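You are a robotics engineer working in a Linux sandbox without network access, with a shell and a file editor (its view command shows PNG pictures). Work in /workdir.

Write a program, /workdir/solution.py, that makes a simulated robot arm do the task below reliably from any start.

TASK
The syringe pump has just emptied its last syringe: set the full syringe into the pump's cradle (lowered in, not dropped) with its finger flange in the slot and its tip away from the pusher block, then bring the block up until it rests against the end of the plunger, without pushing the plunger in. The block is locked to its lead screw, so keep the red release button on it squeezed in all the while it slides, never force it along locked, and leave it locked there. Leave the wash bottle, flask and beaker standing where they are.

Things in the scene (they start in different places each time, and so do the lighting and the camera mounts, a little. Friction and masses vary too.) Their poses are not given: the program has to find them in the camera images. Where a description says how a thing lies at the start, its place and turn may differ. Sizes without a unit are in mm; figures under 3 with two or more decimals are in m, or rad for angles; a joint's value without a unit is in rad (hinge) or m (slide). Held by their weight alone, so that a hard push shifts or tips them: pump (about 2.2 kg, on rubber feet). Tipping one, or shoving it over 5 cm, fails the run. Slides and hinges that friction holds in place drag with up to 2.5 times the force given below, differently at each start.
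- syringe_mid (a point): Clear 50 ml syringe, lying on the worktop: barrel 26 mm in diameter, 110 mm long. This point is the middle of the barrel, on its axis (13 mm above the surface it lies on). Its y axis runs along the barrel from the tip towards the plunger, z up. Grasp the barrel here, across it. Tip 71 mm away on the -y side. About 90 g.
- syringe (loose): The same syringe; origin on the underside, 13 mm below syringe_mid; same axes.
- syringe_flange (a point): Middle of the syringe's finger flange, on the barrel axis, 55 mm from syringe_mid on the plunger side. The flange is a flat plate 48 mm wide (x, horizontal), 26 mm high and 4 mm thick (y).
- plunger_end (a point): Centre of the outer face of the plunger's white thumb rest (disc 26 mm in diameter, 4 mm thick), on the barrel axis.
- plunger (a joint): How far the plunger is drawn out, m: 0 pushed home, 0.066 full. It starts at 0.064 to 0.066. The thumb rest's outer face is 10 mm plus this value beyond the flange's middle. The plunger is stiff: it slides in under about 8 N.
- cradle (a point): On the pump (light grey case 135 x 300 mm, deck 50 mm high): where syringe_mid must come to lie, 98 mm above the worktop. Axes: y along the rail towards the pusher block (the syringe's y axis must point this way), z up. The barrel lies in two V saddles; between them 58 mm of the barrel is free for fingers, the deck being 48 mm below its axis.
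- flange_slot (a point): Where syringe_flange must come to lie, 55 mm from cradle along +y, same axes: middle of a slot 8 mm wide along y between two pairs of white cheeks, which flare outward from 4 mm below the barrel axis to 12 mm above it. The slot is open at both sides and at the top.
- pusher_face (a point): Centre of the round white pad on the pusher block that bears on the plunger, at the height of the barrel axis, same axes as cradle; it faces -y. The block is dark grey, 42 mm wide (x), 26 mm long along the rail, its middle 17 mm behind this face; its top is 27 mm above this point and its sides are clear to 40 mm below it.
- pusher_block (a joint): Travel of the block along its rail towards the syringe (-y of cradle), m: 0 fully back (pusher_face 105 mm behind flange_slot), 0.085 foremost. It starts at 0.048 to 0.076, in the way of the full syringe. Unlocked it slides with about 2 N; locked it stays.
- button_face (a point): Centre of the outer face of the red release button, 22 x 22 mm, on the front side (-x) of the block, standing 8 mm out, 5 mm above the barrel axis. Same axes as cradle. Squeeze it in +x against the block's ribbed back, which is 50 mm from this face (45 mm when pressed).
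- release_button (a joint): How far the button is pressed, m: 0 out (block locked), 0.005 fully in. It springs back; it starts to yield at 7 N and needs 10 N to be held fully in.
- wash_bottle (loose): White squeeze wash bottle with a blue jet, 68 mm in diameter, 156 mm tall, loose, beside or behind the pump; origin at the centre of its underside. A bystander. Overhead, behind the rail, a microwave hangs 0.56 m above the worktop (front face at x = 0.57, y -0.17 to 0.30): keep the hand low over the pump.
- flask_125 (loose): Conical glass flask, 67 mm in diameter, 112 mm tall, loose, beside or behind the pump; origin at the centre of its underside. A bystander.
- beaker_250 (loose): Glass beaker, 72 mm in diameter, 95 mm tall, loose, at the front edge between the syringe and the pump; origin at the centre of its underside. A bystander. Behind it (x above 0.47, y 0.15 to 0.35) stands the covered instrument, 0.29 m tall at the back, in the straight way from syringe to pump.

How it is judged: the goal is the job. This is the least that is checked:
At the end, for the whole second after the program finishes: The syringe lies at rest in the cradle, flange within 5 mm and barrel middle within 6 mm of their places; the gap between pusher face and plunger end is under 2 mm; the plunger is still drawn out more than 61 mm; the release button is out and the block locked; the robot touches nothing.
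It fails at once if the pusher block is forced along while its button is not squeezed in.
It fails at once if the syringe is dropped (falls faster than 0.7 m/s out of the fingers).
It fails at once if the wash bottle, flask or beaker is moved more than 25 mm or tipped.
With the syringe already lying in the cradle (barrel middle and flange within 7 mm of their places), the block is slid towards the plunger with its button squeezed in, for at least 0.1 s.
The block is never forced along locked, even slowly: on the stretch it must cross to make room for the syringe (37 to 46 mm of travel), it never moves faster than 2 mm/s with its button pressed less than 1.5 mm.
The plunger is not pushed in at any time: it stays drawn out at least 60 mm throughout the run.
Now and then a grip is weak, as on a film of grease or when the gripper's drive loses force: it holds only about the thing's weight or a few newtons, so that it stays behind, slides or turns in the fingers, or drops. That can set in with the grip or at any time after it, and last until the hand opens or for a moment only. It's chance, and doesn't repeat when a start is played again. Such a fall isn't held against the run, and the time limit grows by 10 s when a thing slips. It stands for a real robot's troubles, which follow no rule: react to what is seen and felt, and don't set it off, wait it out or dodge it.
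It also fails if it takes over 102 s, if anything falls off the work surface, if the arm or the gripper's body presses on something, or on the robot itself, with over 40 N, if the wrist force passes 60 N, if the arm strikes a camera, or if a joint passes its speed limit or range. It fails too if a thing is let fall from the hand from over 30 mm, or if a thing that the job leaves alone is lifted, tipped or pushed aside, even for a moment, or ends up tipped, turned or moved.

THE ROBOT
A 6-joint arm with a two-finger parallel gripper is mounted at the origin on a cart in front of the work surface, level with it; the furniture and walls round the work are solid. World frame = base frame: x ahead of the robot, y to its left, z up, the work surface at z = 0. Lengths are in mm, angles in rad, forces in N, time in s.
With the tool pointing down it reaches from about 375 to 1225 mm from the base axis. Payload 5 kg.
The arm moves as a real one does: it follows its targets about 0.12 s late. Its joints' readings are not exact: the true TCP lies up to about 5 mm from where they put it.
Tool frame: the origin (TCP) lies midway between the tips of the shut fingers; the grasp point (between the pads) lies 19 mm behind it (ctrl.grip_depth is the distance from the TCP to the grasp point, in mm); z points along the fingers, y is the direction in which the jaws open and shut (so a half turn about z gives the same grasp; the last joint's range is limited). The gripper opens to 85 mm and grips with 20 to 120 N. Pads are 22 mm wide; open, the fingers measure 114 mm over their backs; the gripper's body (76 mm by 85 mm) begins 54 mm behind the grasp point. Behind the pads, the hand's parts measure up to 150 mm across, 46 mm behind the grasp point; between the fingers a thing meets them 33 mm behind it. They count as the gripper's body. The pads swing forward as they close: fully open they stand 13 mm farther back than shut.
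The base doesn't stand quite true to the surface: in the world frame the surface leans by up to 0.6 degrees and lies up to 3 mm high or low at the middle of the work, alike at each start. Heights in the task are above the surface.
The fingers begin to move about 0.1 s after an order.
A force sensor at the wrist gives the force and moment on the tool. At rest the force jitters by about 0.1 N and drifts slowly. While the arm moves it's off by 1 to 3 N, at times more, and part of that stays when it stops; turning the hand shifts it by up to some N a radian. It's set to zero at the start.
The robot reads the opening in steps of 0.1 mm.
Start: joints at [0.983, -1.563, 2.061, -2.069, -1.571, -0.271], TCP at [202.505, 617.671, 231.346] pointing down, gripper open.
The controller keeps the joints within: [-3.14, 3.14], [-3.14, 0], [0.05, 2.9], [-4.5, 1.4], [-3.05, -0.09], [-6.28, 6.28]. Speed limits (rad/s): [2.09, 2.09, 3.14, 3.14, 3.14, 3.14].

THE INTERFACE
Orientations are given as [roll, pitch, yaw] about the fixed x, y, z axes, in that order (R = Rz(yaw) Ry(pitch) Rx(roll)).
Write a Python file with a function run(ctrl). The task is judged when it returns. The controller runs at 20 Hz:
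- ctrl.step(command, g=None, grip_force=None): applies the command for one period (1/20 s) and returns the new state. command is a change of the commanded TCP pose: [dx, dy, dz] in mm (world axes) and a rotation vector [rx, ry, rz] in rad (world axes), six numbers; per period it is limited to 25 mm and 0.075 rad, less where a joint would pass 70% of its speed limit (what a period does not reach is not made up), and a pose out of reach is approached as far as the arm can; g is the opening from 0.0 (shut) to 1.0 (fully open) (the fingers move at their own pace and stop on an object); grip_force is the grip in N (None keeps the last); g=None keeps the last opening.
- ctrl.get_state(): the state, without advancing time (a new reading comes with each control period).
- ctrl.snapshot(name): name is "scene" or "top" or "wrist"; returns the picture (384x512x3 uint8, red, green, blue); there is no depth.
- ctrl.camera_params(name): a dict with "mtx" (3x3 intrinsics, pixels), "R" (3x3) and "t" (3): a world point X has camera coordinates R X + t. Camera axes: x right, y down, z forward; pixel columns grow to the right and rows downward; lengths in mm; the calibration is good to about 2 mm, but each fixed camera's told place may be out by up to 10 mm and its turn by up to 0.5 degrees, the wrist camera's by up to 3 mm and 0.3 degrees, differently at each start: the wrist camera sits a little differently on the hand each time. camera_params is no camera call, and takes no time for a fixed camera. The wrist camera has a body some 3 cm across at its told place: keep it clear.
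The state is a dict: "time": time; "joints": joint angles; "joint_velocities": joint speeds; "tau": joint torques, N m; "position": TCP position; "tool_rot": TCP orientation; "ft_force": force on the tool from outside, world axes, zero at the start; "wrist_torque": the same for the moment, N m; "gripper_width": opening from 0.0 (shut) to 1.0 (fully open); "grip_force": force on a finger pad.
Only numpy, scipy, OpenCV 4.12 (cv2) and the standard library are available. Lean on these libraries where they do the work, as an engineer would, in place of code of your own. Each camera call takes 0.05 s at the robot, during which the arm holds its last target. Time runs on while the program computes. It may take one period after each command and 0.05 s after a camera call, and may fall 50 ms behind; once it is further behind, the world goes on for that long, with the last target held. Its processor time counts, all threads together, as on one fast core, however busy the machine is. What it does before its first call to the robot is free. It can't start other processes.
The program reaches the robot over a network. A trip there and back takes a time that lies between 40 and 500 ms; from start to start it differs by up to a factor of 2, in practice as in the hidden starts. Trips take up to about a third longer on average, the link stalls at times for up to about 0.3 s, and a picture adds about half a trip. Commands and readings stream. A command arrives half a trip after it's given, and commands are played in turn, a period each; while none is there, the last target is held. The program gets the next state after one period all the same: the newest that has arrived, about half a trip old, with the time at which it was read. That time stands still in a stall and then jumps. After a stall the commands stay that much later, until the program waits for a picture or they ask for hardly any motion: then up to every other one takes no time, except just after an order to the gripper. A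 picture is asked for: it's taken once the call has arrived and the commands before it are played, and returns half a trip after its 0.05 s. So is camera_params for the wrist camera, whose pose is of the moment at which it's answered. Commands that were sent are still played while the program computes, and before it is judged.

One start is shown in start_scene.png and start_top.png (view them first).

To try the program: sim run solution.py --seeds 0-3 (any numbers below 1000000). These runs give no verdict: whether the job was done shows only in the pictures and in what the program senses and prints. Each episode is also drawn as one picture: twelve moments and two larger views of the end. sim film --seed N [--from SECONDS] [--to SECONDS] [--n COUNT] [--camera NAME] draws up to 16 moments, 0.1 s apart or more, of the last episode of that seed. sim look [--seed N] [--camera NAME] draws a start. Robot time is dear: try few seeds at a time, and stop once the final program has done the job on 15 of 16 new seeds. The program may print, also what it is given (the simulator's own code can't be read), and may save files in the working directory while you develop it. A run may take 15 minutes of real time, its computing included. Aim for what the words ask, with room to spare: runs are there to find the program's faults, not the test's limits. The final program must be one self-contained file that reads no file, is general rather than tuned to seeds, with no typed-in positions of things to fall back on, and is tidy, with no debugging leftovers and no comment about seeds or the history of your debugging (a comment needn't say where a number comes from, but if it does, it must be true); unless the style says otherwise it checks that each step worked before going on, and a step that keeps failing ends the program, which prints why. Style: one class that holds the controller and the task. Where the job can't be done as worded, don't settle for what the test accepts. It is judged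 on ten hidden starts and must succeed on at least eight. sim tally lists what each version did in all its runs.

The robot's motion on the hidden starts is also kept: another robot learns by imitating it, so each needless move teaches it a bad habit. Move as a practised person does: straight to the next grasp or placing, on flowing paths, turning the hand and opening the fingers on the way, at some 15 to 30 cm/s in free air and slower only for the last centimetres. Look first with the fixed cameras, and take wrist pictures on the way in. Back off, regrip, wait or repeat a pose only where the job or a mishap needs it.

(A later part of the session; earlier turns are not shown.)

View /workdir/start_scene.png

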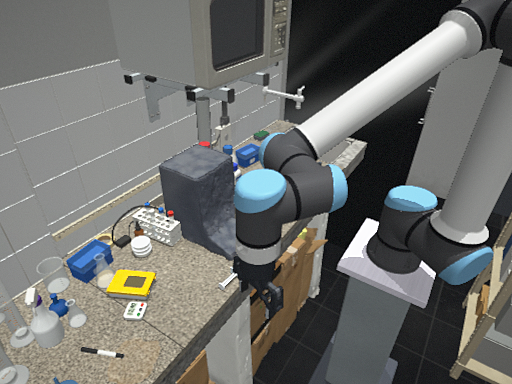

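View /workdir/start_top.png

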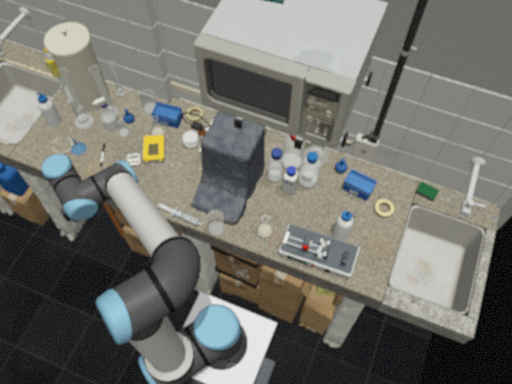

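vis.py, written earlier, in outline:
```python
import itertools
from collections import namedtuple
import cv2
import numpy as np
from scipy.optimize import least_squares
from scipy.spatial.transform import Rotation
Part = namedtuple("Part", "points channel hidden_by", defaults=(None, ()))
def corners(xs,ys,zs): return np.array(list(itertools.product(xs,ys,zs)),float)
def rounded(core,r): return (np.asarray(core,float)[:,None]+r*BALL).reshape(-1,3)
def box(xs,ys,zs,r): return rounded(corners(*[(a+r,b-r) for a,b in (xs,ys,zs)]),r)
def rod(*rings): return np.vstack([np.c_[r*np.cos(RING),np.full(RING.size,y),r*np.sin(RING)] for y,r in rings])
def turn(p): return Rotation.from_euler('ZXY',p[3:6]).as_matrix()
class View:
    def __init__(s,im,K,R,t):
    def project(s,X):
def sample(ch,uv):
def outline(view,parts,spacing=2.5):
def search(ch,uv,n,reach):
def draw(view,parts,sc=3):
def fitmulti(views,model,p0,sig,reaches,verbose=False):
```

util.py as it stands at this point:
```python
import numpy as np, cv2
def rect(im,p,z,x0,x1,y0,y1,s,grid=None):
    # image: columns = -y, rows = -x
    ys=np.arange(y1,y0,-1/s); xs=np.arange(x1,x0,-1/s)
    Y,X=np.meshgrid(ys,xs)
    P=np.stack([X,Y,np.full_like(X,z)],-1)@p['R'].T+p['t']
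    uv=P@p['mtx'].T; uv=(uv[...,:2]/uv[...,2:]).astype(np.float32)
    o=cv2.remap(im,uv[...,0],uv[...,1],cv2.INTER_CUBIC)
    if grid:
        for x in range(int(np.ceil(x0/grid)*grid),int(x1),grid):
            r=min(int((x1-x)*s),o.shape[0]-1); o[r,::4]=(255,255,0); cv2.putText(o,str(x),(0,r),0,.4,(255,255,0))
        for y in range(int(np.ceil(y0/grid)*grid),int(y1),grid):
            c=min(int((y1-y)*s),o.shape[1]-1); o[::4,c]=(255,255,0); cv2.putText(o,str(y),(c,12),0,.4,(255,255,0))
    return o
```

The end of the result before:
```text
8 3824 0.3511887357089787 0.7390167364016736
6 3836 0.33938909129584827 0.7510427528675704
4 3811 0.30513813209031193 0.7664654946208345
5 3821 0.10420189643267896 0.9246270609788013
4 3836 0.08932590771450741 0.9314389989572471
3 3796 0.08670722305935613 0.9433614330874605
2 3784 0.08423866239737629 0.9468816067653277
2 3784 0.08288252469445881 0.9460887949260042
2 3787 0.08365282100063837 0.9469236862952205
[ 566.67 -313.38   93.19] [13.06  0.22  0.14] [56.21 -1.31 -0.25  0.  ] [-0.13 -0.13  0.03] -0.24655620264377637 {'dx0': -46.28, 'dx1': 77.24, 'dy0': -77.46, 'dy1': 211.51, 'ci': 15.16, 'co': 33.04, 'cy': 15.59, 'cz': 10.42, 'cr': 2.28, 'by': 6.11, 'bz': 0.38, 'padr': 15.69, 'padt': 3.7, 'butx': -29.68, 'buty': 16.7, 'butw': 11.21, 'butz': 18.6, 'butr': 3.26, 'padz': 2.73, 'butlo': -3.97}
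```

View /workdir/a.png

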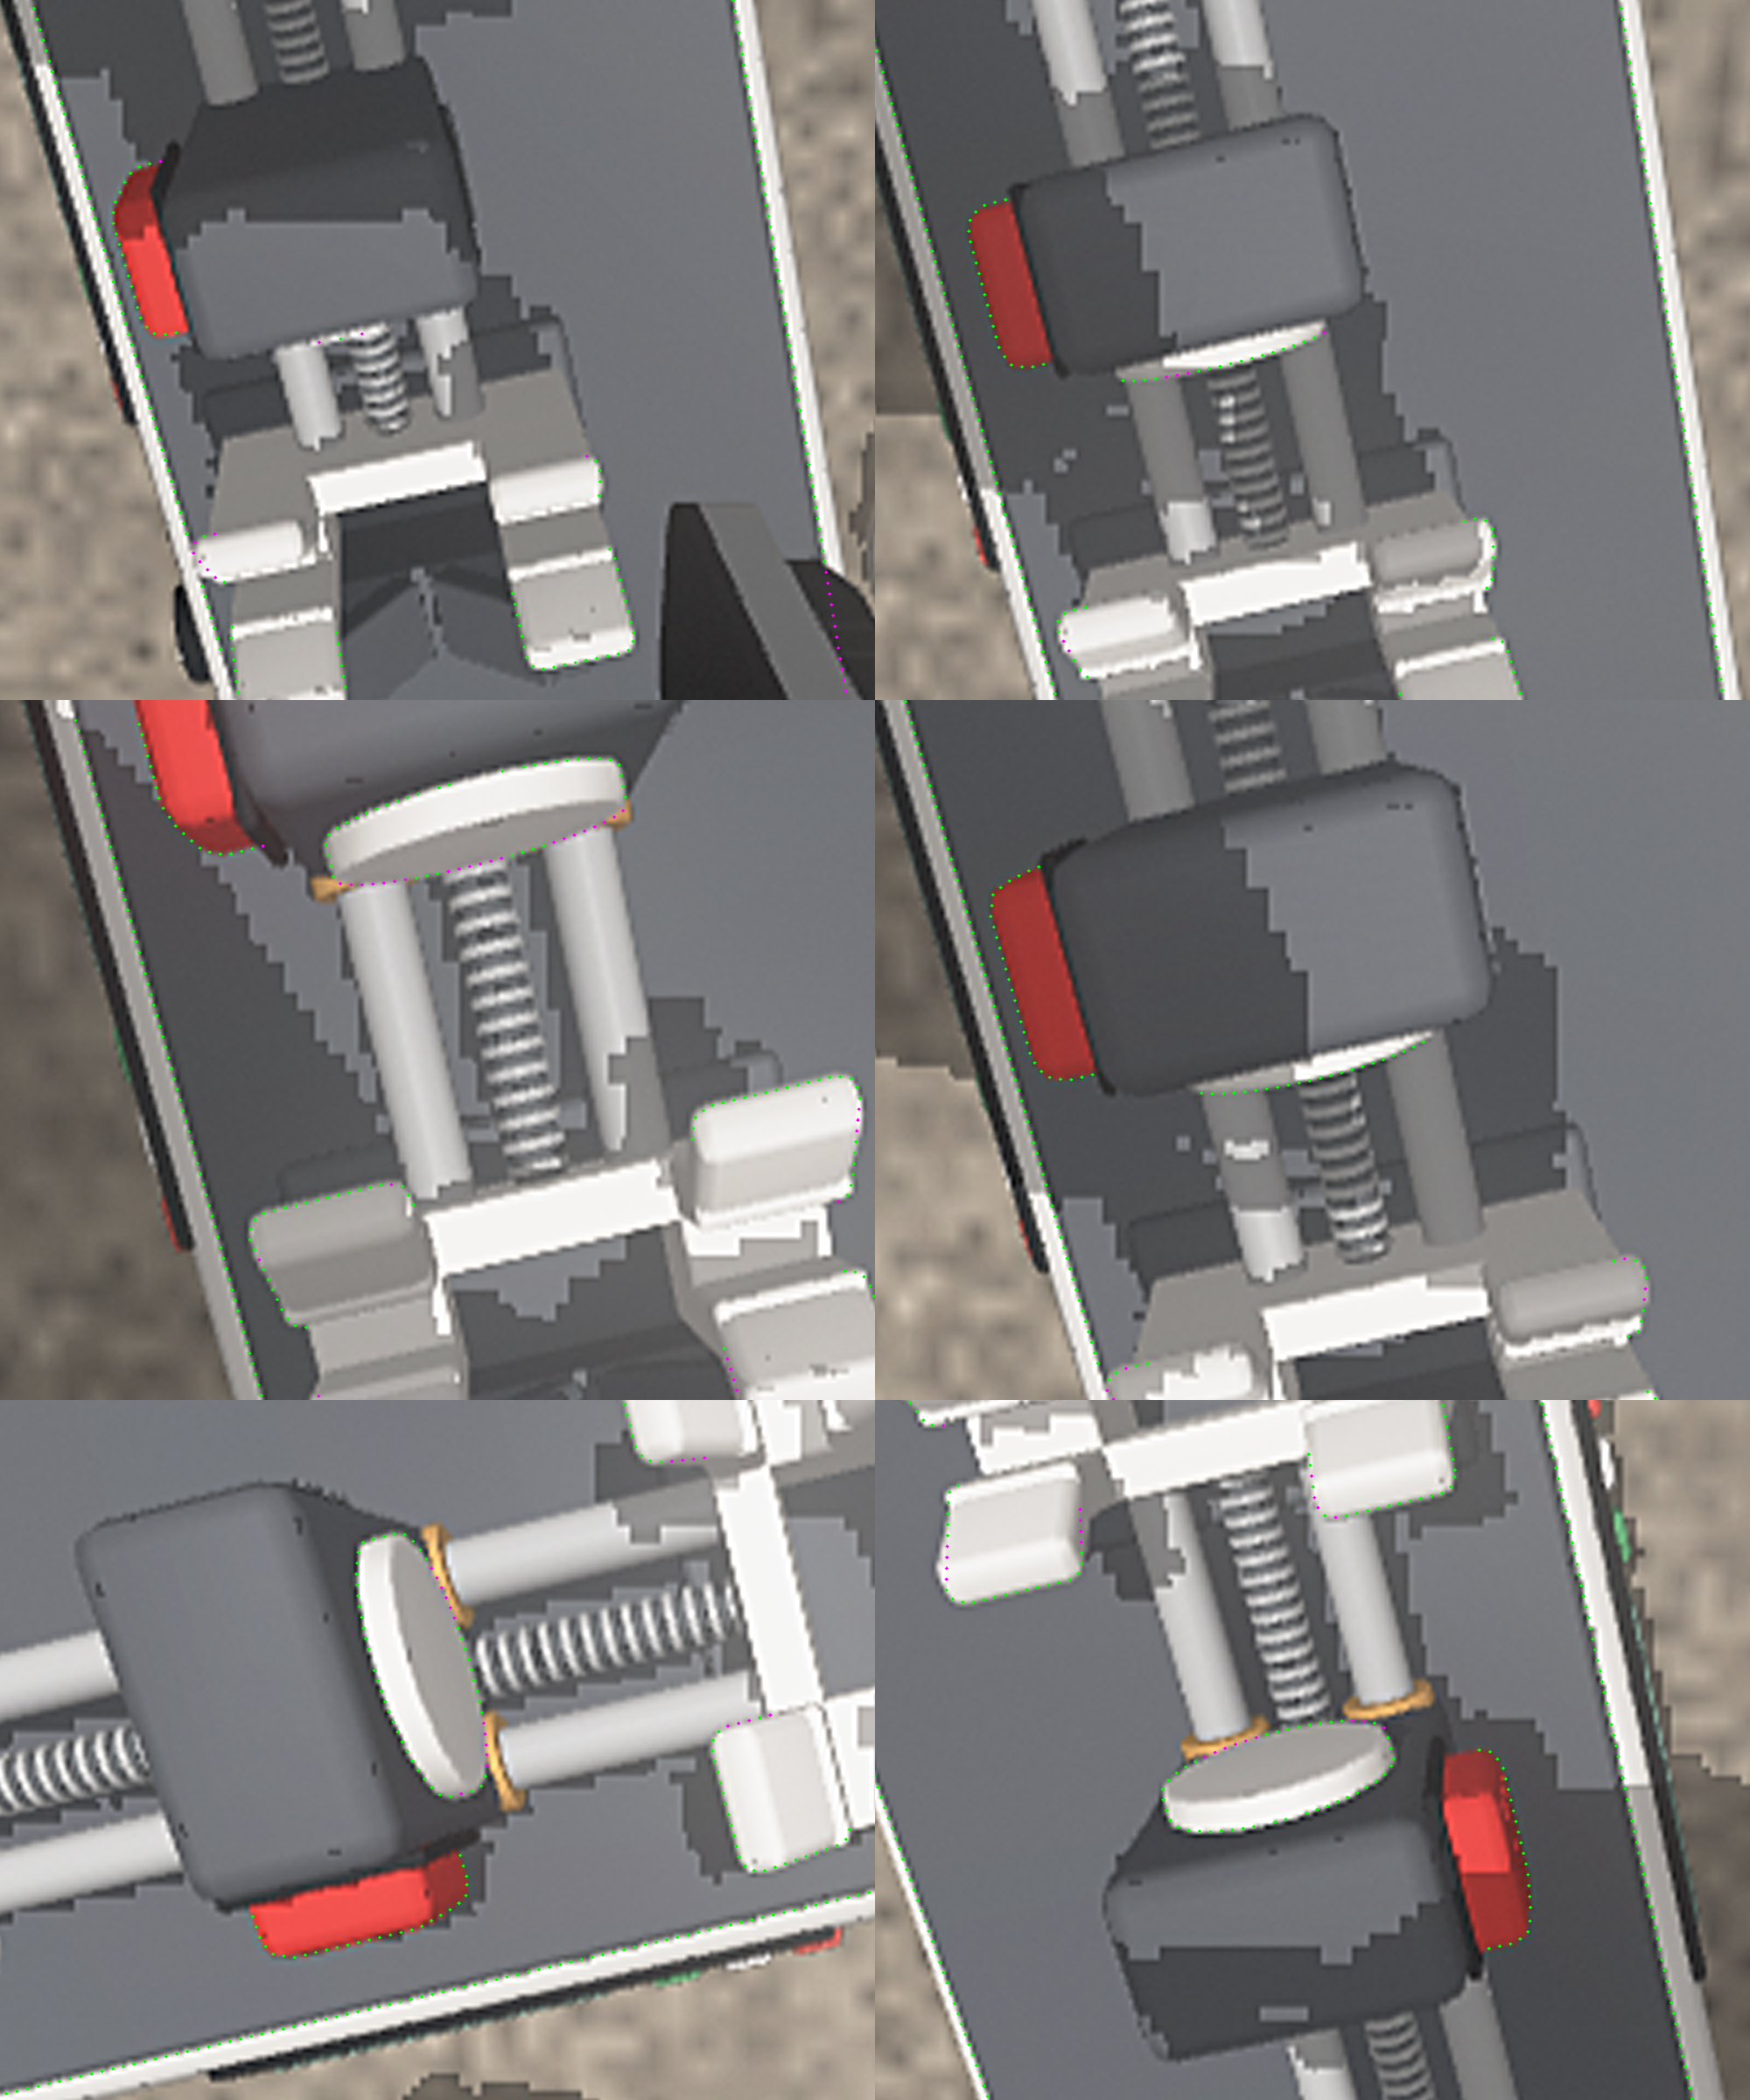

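```bash
cd /workdir; cat > v2.py <<'E'
import pickle,glob
from vis import *
np.set_printoptions(precision=2,suppress=True,linewidth=150)
o=pickle.load(open(sorted(glob.glob('d/p1*'))[-1],'rb'))
im,p,s=o[1]
Rt=Rotation.from_euler('xyz',s['tool_rot']).as_matrix()
R=p['R']@Rt; t=p['R']@s['position']+p['t']; C=-R.T@t
print(R,C)
def bp(u,v,ax,val):
    d=R.T@np.linalg.solve(p['mtx'],[(u+.5)/3-.5,(v+.5)/3-.5,1]); return C+d*(val-C[ax])/d[ax]
for q in [(278,797),(316,796),(190,955),(128,957),(1018,796),(1055,796),(1142,957),(1092,955)]: print(q,bp(*q,0,11))
for q in [(338,797),(356,915),(235,1128)]: print(q,bp(*q,1,-42.5))
for q in [(1001,797),(993,915),(1028,1040)]: print(q,bp(*q,1,42.5))
from util import *
im,p,s=o[3]
cv2.imwrite('a.png',np.vstack([rect(im,p,z,400,620,400,620,4,10) for z in (13,26)])[...,::-1])
E
python3 v2.py
```

View /workdir/a.png

```text
[[-0.    1.   -0.  ]
 [-0.96 -0.   -0.29]
 [-0.29 -0.    0.96]] [  74.76   12.14 -142.21]
(278, 797) [ 11.   -50.41 -18.07]
(316, 796) [ 11.   -45.75 -17.81]
(190, 955) [ 11.   -44.6  -50.94]
(128, 957) [ 11.   -50.42 -51.25]
(1018, 796) [ 11.    42.43 -18.01]
(1055, 796) [ 11.    47.07 -18.02]
(1142, 957) [ 11.    47.29 -51.41]
(1092, 955) [ 11.    42.57 -51.09]
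(338, 797) [ 11.44 -42.5  -18.94]
(356, 915) [ -5.92 -42.5  -18.13]
(235, 1128) [ -8.42 -42.5  -52.08]
(1001, 797) [ 5.87 42.5  -8.31]
(993, 915) [-12.58  42.5   -8.06]
(1028, 1040) [-14.92  42.5  -31.06]
```

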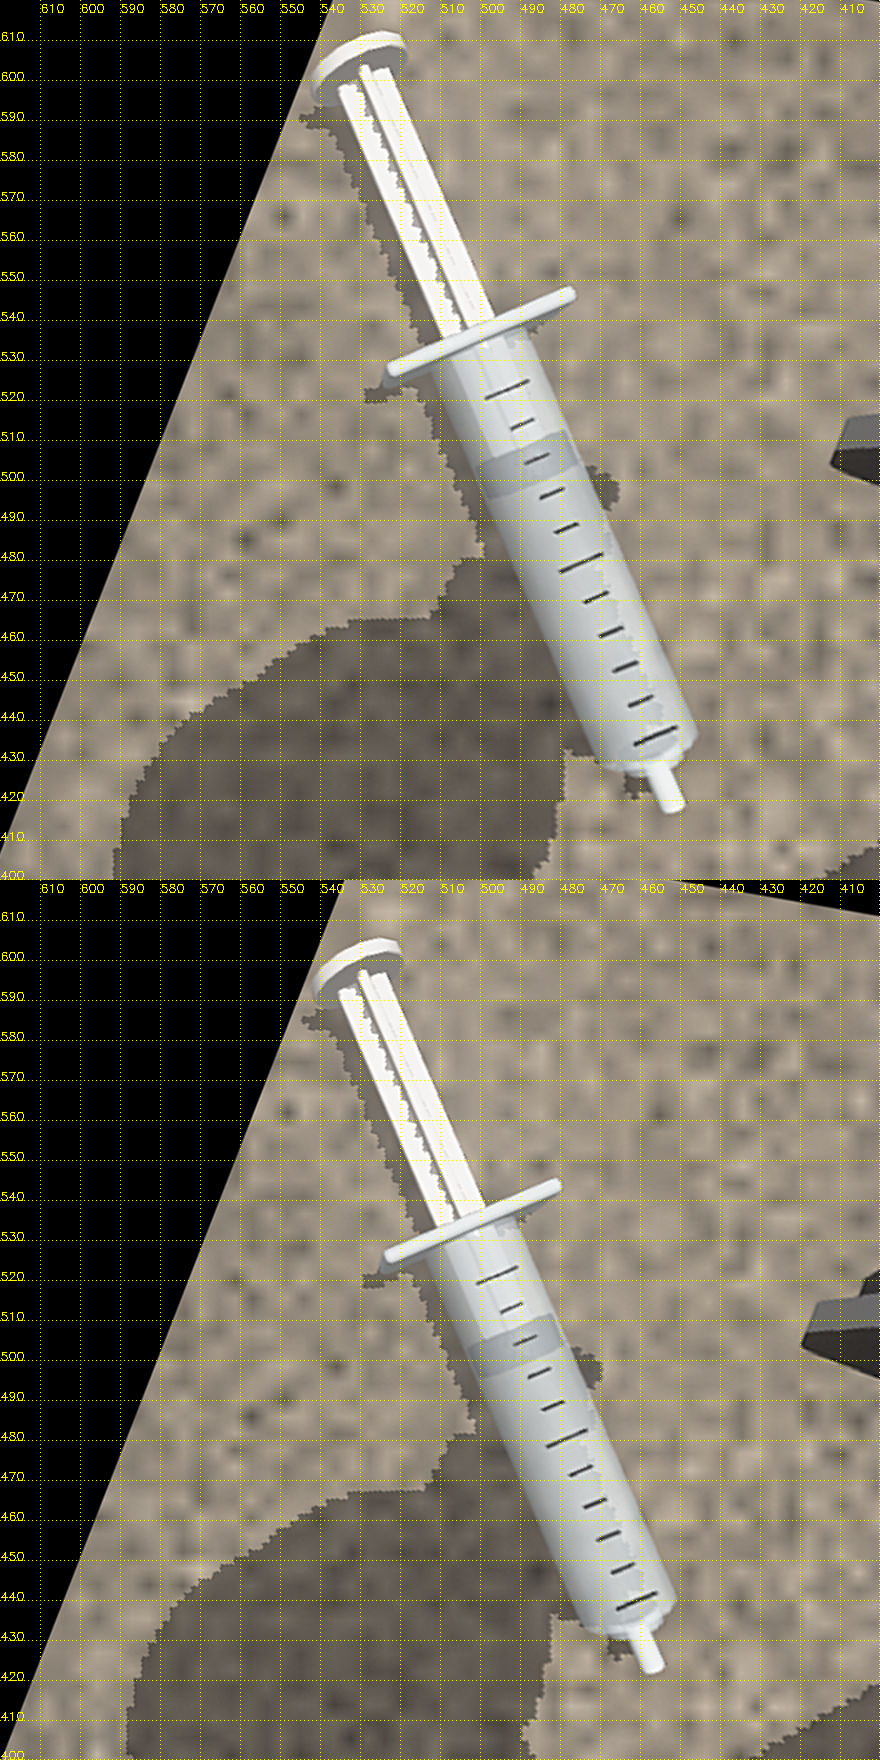

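```bash
cd /workdir; cat > cal2.py <<'E'
import pickle,glob,copy
from vis import *
import vis
np.set_printoptions(precision=2,suppress=True,linewidth=150)
o=pickle.load(open(sorted(glob.glob('d/p1*'))[-1],'rb'))
def fix(v):
    dR=Rotation.from_rotvec(np.radians([-.13,-.13,.03])).as_matrix(); v.R=dR@v.R; v.t=dR@v.t+[-1.31,-.25,0]; return v
V=[fix(View(o[i][0],o[i][1]['mtx'],o[i][1]['R'],o[i][1]['t'])) for i in (2,3)]
D=dict(br=13,by0=-55,tip=-71,tr=2.7,fx=24,ft=2,fz=13,fr=1.5,rw=7,dr=13,dt=4)
def syr(p,d):
    d=type('D',(),d); e=65+p[6]
    P={'barrel':Part(rod((d.by0,d.br),(53,d.br)),'clear',('flange','cone','tip')),
       'cone':Part(rod((-55,11),(-61,5))),
       'tip':Part(rod((d.tip,d.tr),(-58,d.tr+.3)),'clear',('barrel','cone')),
       'flange':Part(box((-d.fx,d.fx),(55-d.ft,55+d.ft),(-d.fz,d.fz),d.fr),'clear',('barrel','stem')),
       'stem':Part(corners((-d.rw,d.rw),(57,e-4),(-1,1)),'clear',('flange','thumb')),
       'thumb':Part(rod((e-d.dt,d.dr),(e,d.dr)),'clear',('stem',))}
    R=turn(p)
    return {k:v._replace(points=v.points@R.T+p[:3]) for k,v in P.items()}
model=lambda p,i:(V[i],syr(p,dict(zip(D,p[7:]))))
p=np.r_[485,479,13,np.radians(-23.5),0,0,65,list(D.values())]
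sig=np.r_[5,5,5,.05,.01,.01,1,np.zeros(len(D))]
p=fitmulti(2,model,p,sig,(8,6,4),True);print(p[:7])
sig[7:]=1
p=fitmulti(2,model,p,sig,(4,3,2,2),True)
print(p[:3],np.degrees(p[3:6]),p[6],dict(zip(D,p[7:].round(2).tolist())))
a=draw(*model(p,1),3)
# fingers
V=[]
for im,c,s in o[1:13]:
    Rt=Rotation.from_euler('xyz',s['tool_rot']).as_matrix()@np.array([[0,1,0],[1,0,0],[0,0,-1]])
    v=fix(View(im,c['mtx'],c['R']@Rt,c['R']@s['position']+c['t'])); v.channels['log']=np.log(im[...,0].astype(np.float32)+10); v.channels['nlog']=-v.channels['log']; V.append(v)
D=dict(xi=43.7,xi2=43.7,xo=48.7,z0=18,z1=51,fx=43,fy=-8,fz=16,y=11)
def fing(p,d):
    d=type('D',(),d);P={}
    for s in (-1,1):
        P[f's{s}']=Part(np.array([(s*d.xi,d.y,d.z0),(s*d.xi2,d.y,d.z1),(s*d.xo,d.y,d.z1),(s*d.xo,d.y,d.z0)])+p[:3],'log')
    return P
model=lambda p,i:(V[i],fing(p,dict(zip(D,p[3:]))))
p=np.r_[0,0,0,list(D.values())]; sig=np.r_[1,0,0,1,1,1,1,1,0,0,0,0]
p=fitmulti(len(V),model,p,sig,(4,3,2,2),True);print(p[:3],dict(zip(D,p[3:].round(2).tolist())))
b=[draw(*model(p,i),3)[750:] for i in (0,2)]
cv2.imwrite('a.png',np.vstack([a[:850]]+b))
E
python3 cal2.py
```

View /workdir/a.png

```text
8 88 3.006882000229467 0.13636363636363635
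6 85 2.5127819273404928 0.15294117647058825
4 65 1.8938947175706247 0.2923076923076923
[486.92 479.84  14.92  -0.43  -0.    -0.    65.  ]
4 64 1.3990284050008812 0.28125
3 41 1.575627865442924 0.34146341463414637
2 34 1.0768316705718382 0.4117647058823529
2 33 0.9749990062368434 0.48484848484848486
[485.59 476.24  15.09] [-25.12  -0.02  -0.05] 65.0 {'br': 13.18, 'by0': -55.0, 'tip': -71.0, 'tr': 2.7, 'fx': 23.85, 'ft': 1.96, 'fz': 12.99, 'fr': 2.46, 'rw': 7.0, 'dr': 13.0, 'dt': 4.0}
4 1318 0.062181398768967444 0.9400606980273141
3 1394 0.06731495844613533 0.926829268292683
2 1377 0.06283899961802193 0.9404502541757443
2 1377 0.06342501246201926 0.9397240377632534
[-0.02  0.    0.  ] {'xi': 44.15, 'xi2': 44.09, 'xo': 49.17, 'z0': 17.6, 'z1': 52.49, 'fx': 43.0, 'fy': -8.0, 'fz': 16.0, 'y': 11.0}
```

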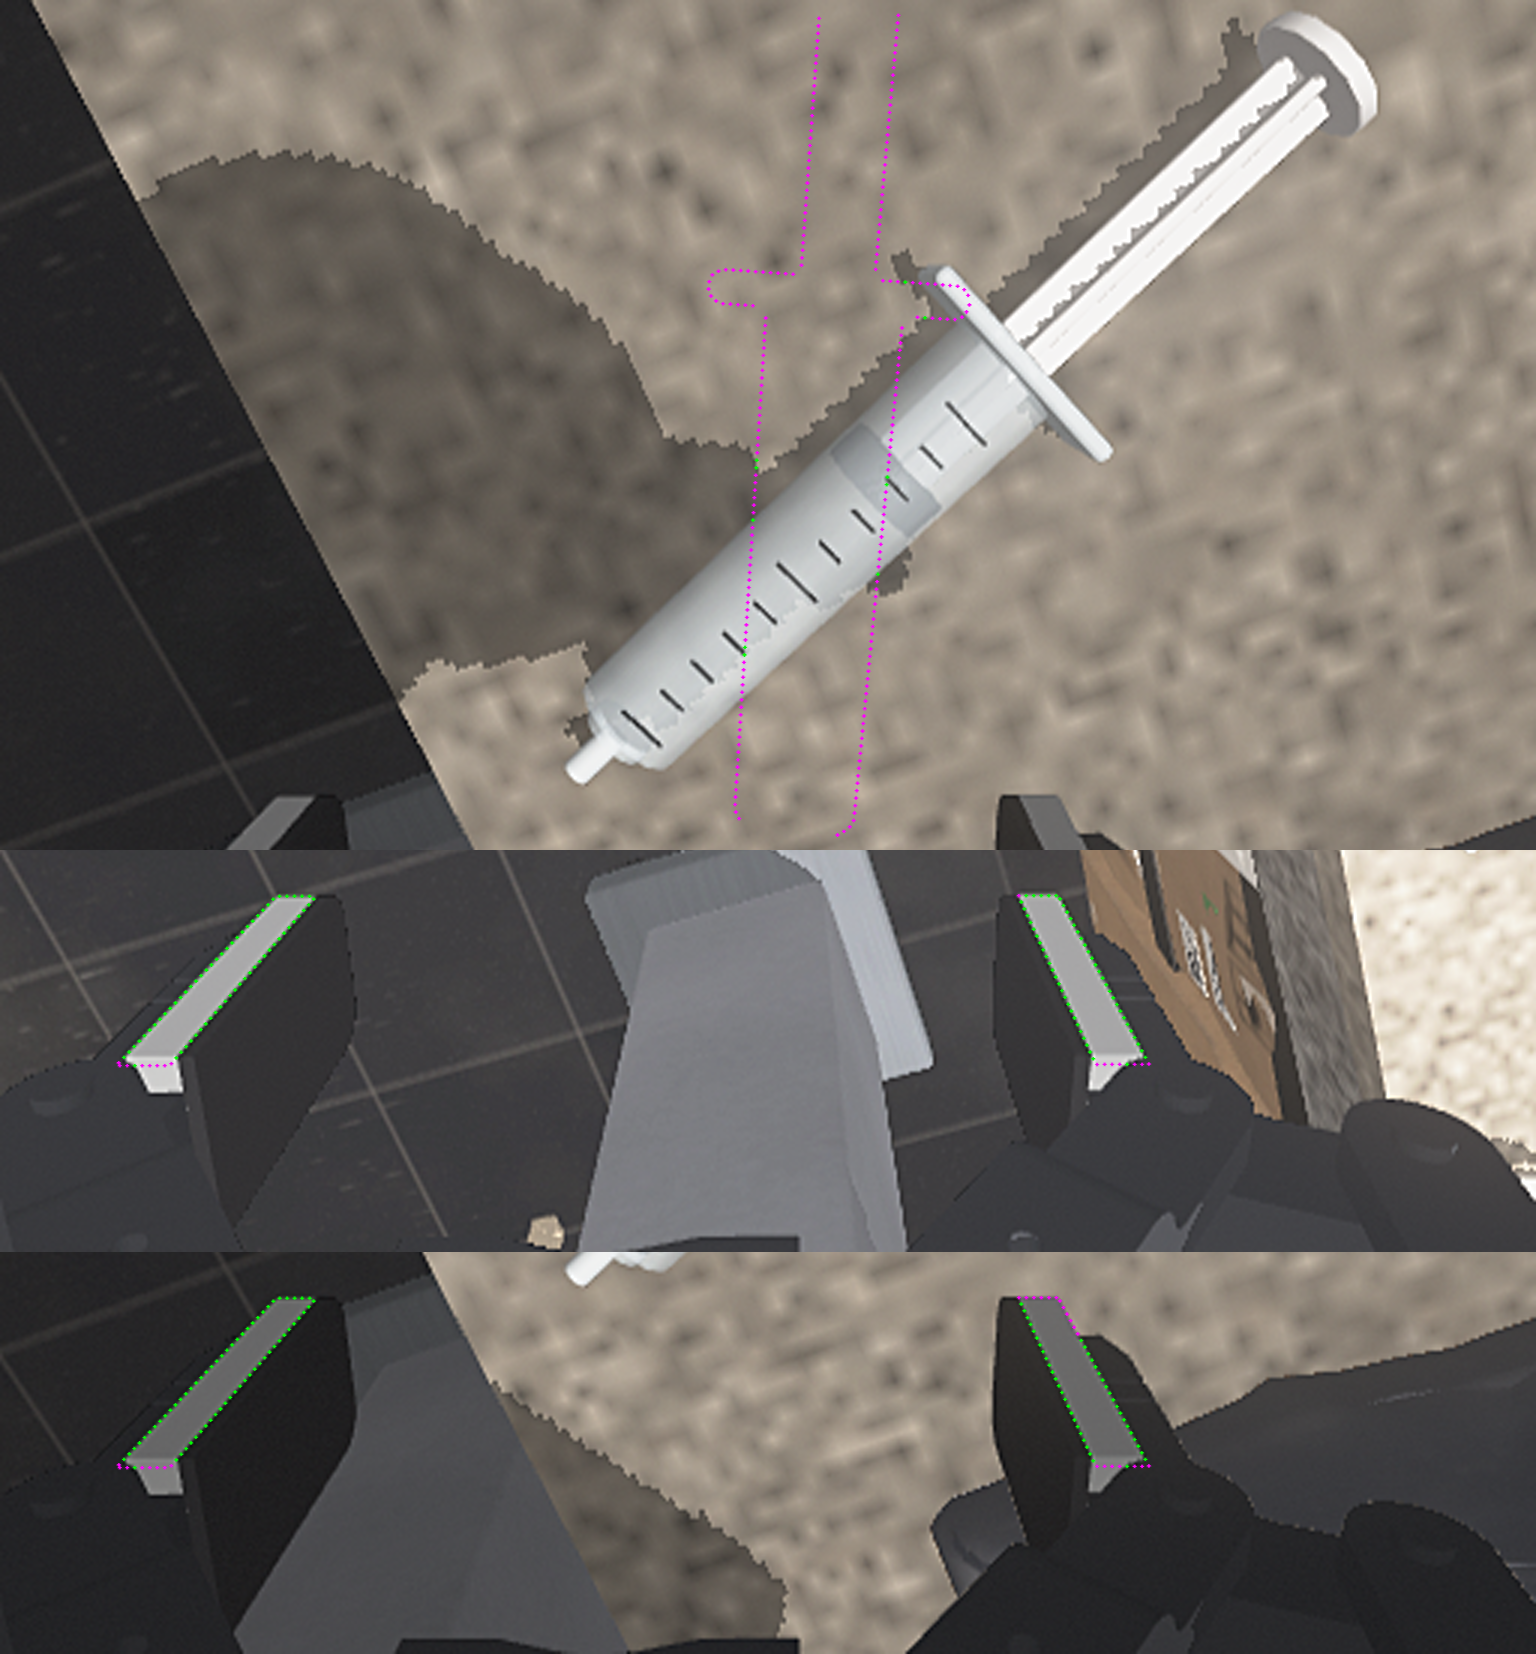

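```bash
cd /workdir; sed -i 's/np.radians(-23.5)/np.radians(-66)/; s/p=np.r_\[485,479,13/p=np.r_[483,481,13/' cal2.py; python3 cal2.py
```

View /workdir/a.png

```text
8 524 0.14386589378215398 0.8931297709923665
6 545 0.12716458383522755 0.9229357798165138
4 548 0.10996165255451637 0.9306569343065694
[487.   479.38   9.6   -1.17   0.01   0.03  65.69]
4 541 0.11192191560798098 0.9741219963031423
3 558 0.11022400412858177 0.967741935483871
2 560 0.10641630592332413 0.9678571428571429
2 568 0.10673235075275889 0.9683098591549296
[487.64 479.85  10.65] [-66.84   0.43   1.48] 64.6177450516966 {'br': 12.93, 'by0': -57.39, 'tip': -74.35, 'tr': 2.84, 'fx': 24.38, 'ft': 1.98, 'fz': 12.72, 'fr': 1.51, 'rw': 6.9, 'dr': 12.71, 'dt': 3.79}
4 1318 0.062181398768967444 0.9400606980273141
3 1394 0.06731495844613533 0.926829268292683
2 1377 0.06283899961802193 0.9404502541757443
2 1377 0.06342501246201926 0.9397240377632534
[-0.02  0.    0.  ] {'xi': 44.15, 'xi2': 44.09, 'xo': 49.17, 'z0': 17.6, 'z1': 52.49, 'fx': 43.0, 'fy': -8.0, 'fz': 16.0, 'y': 11.0}
```

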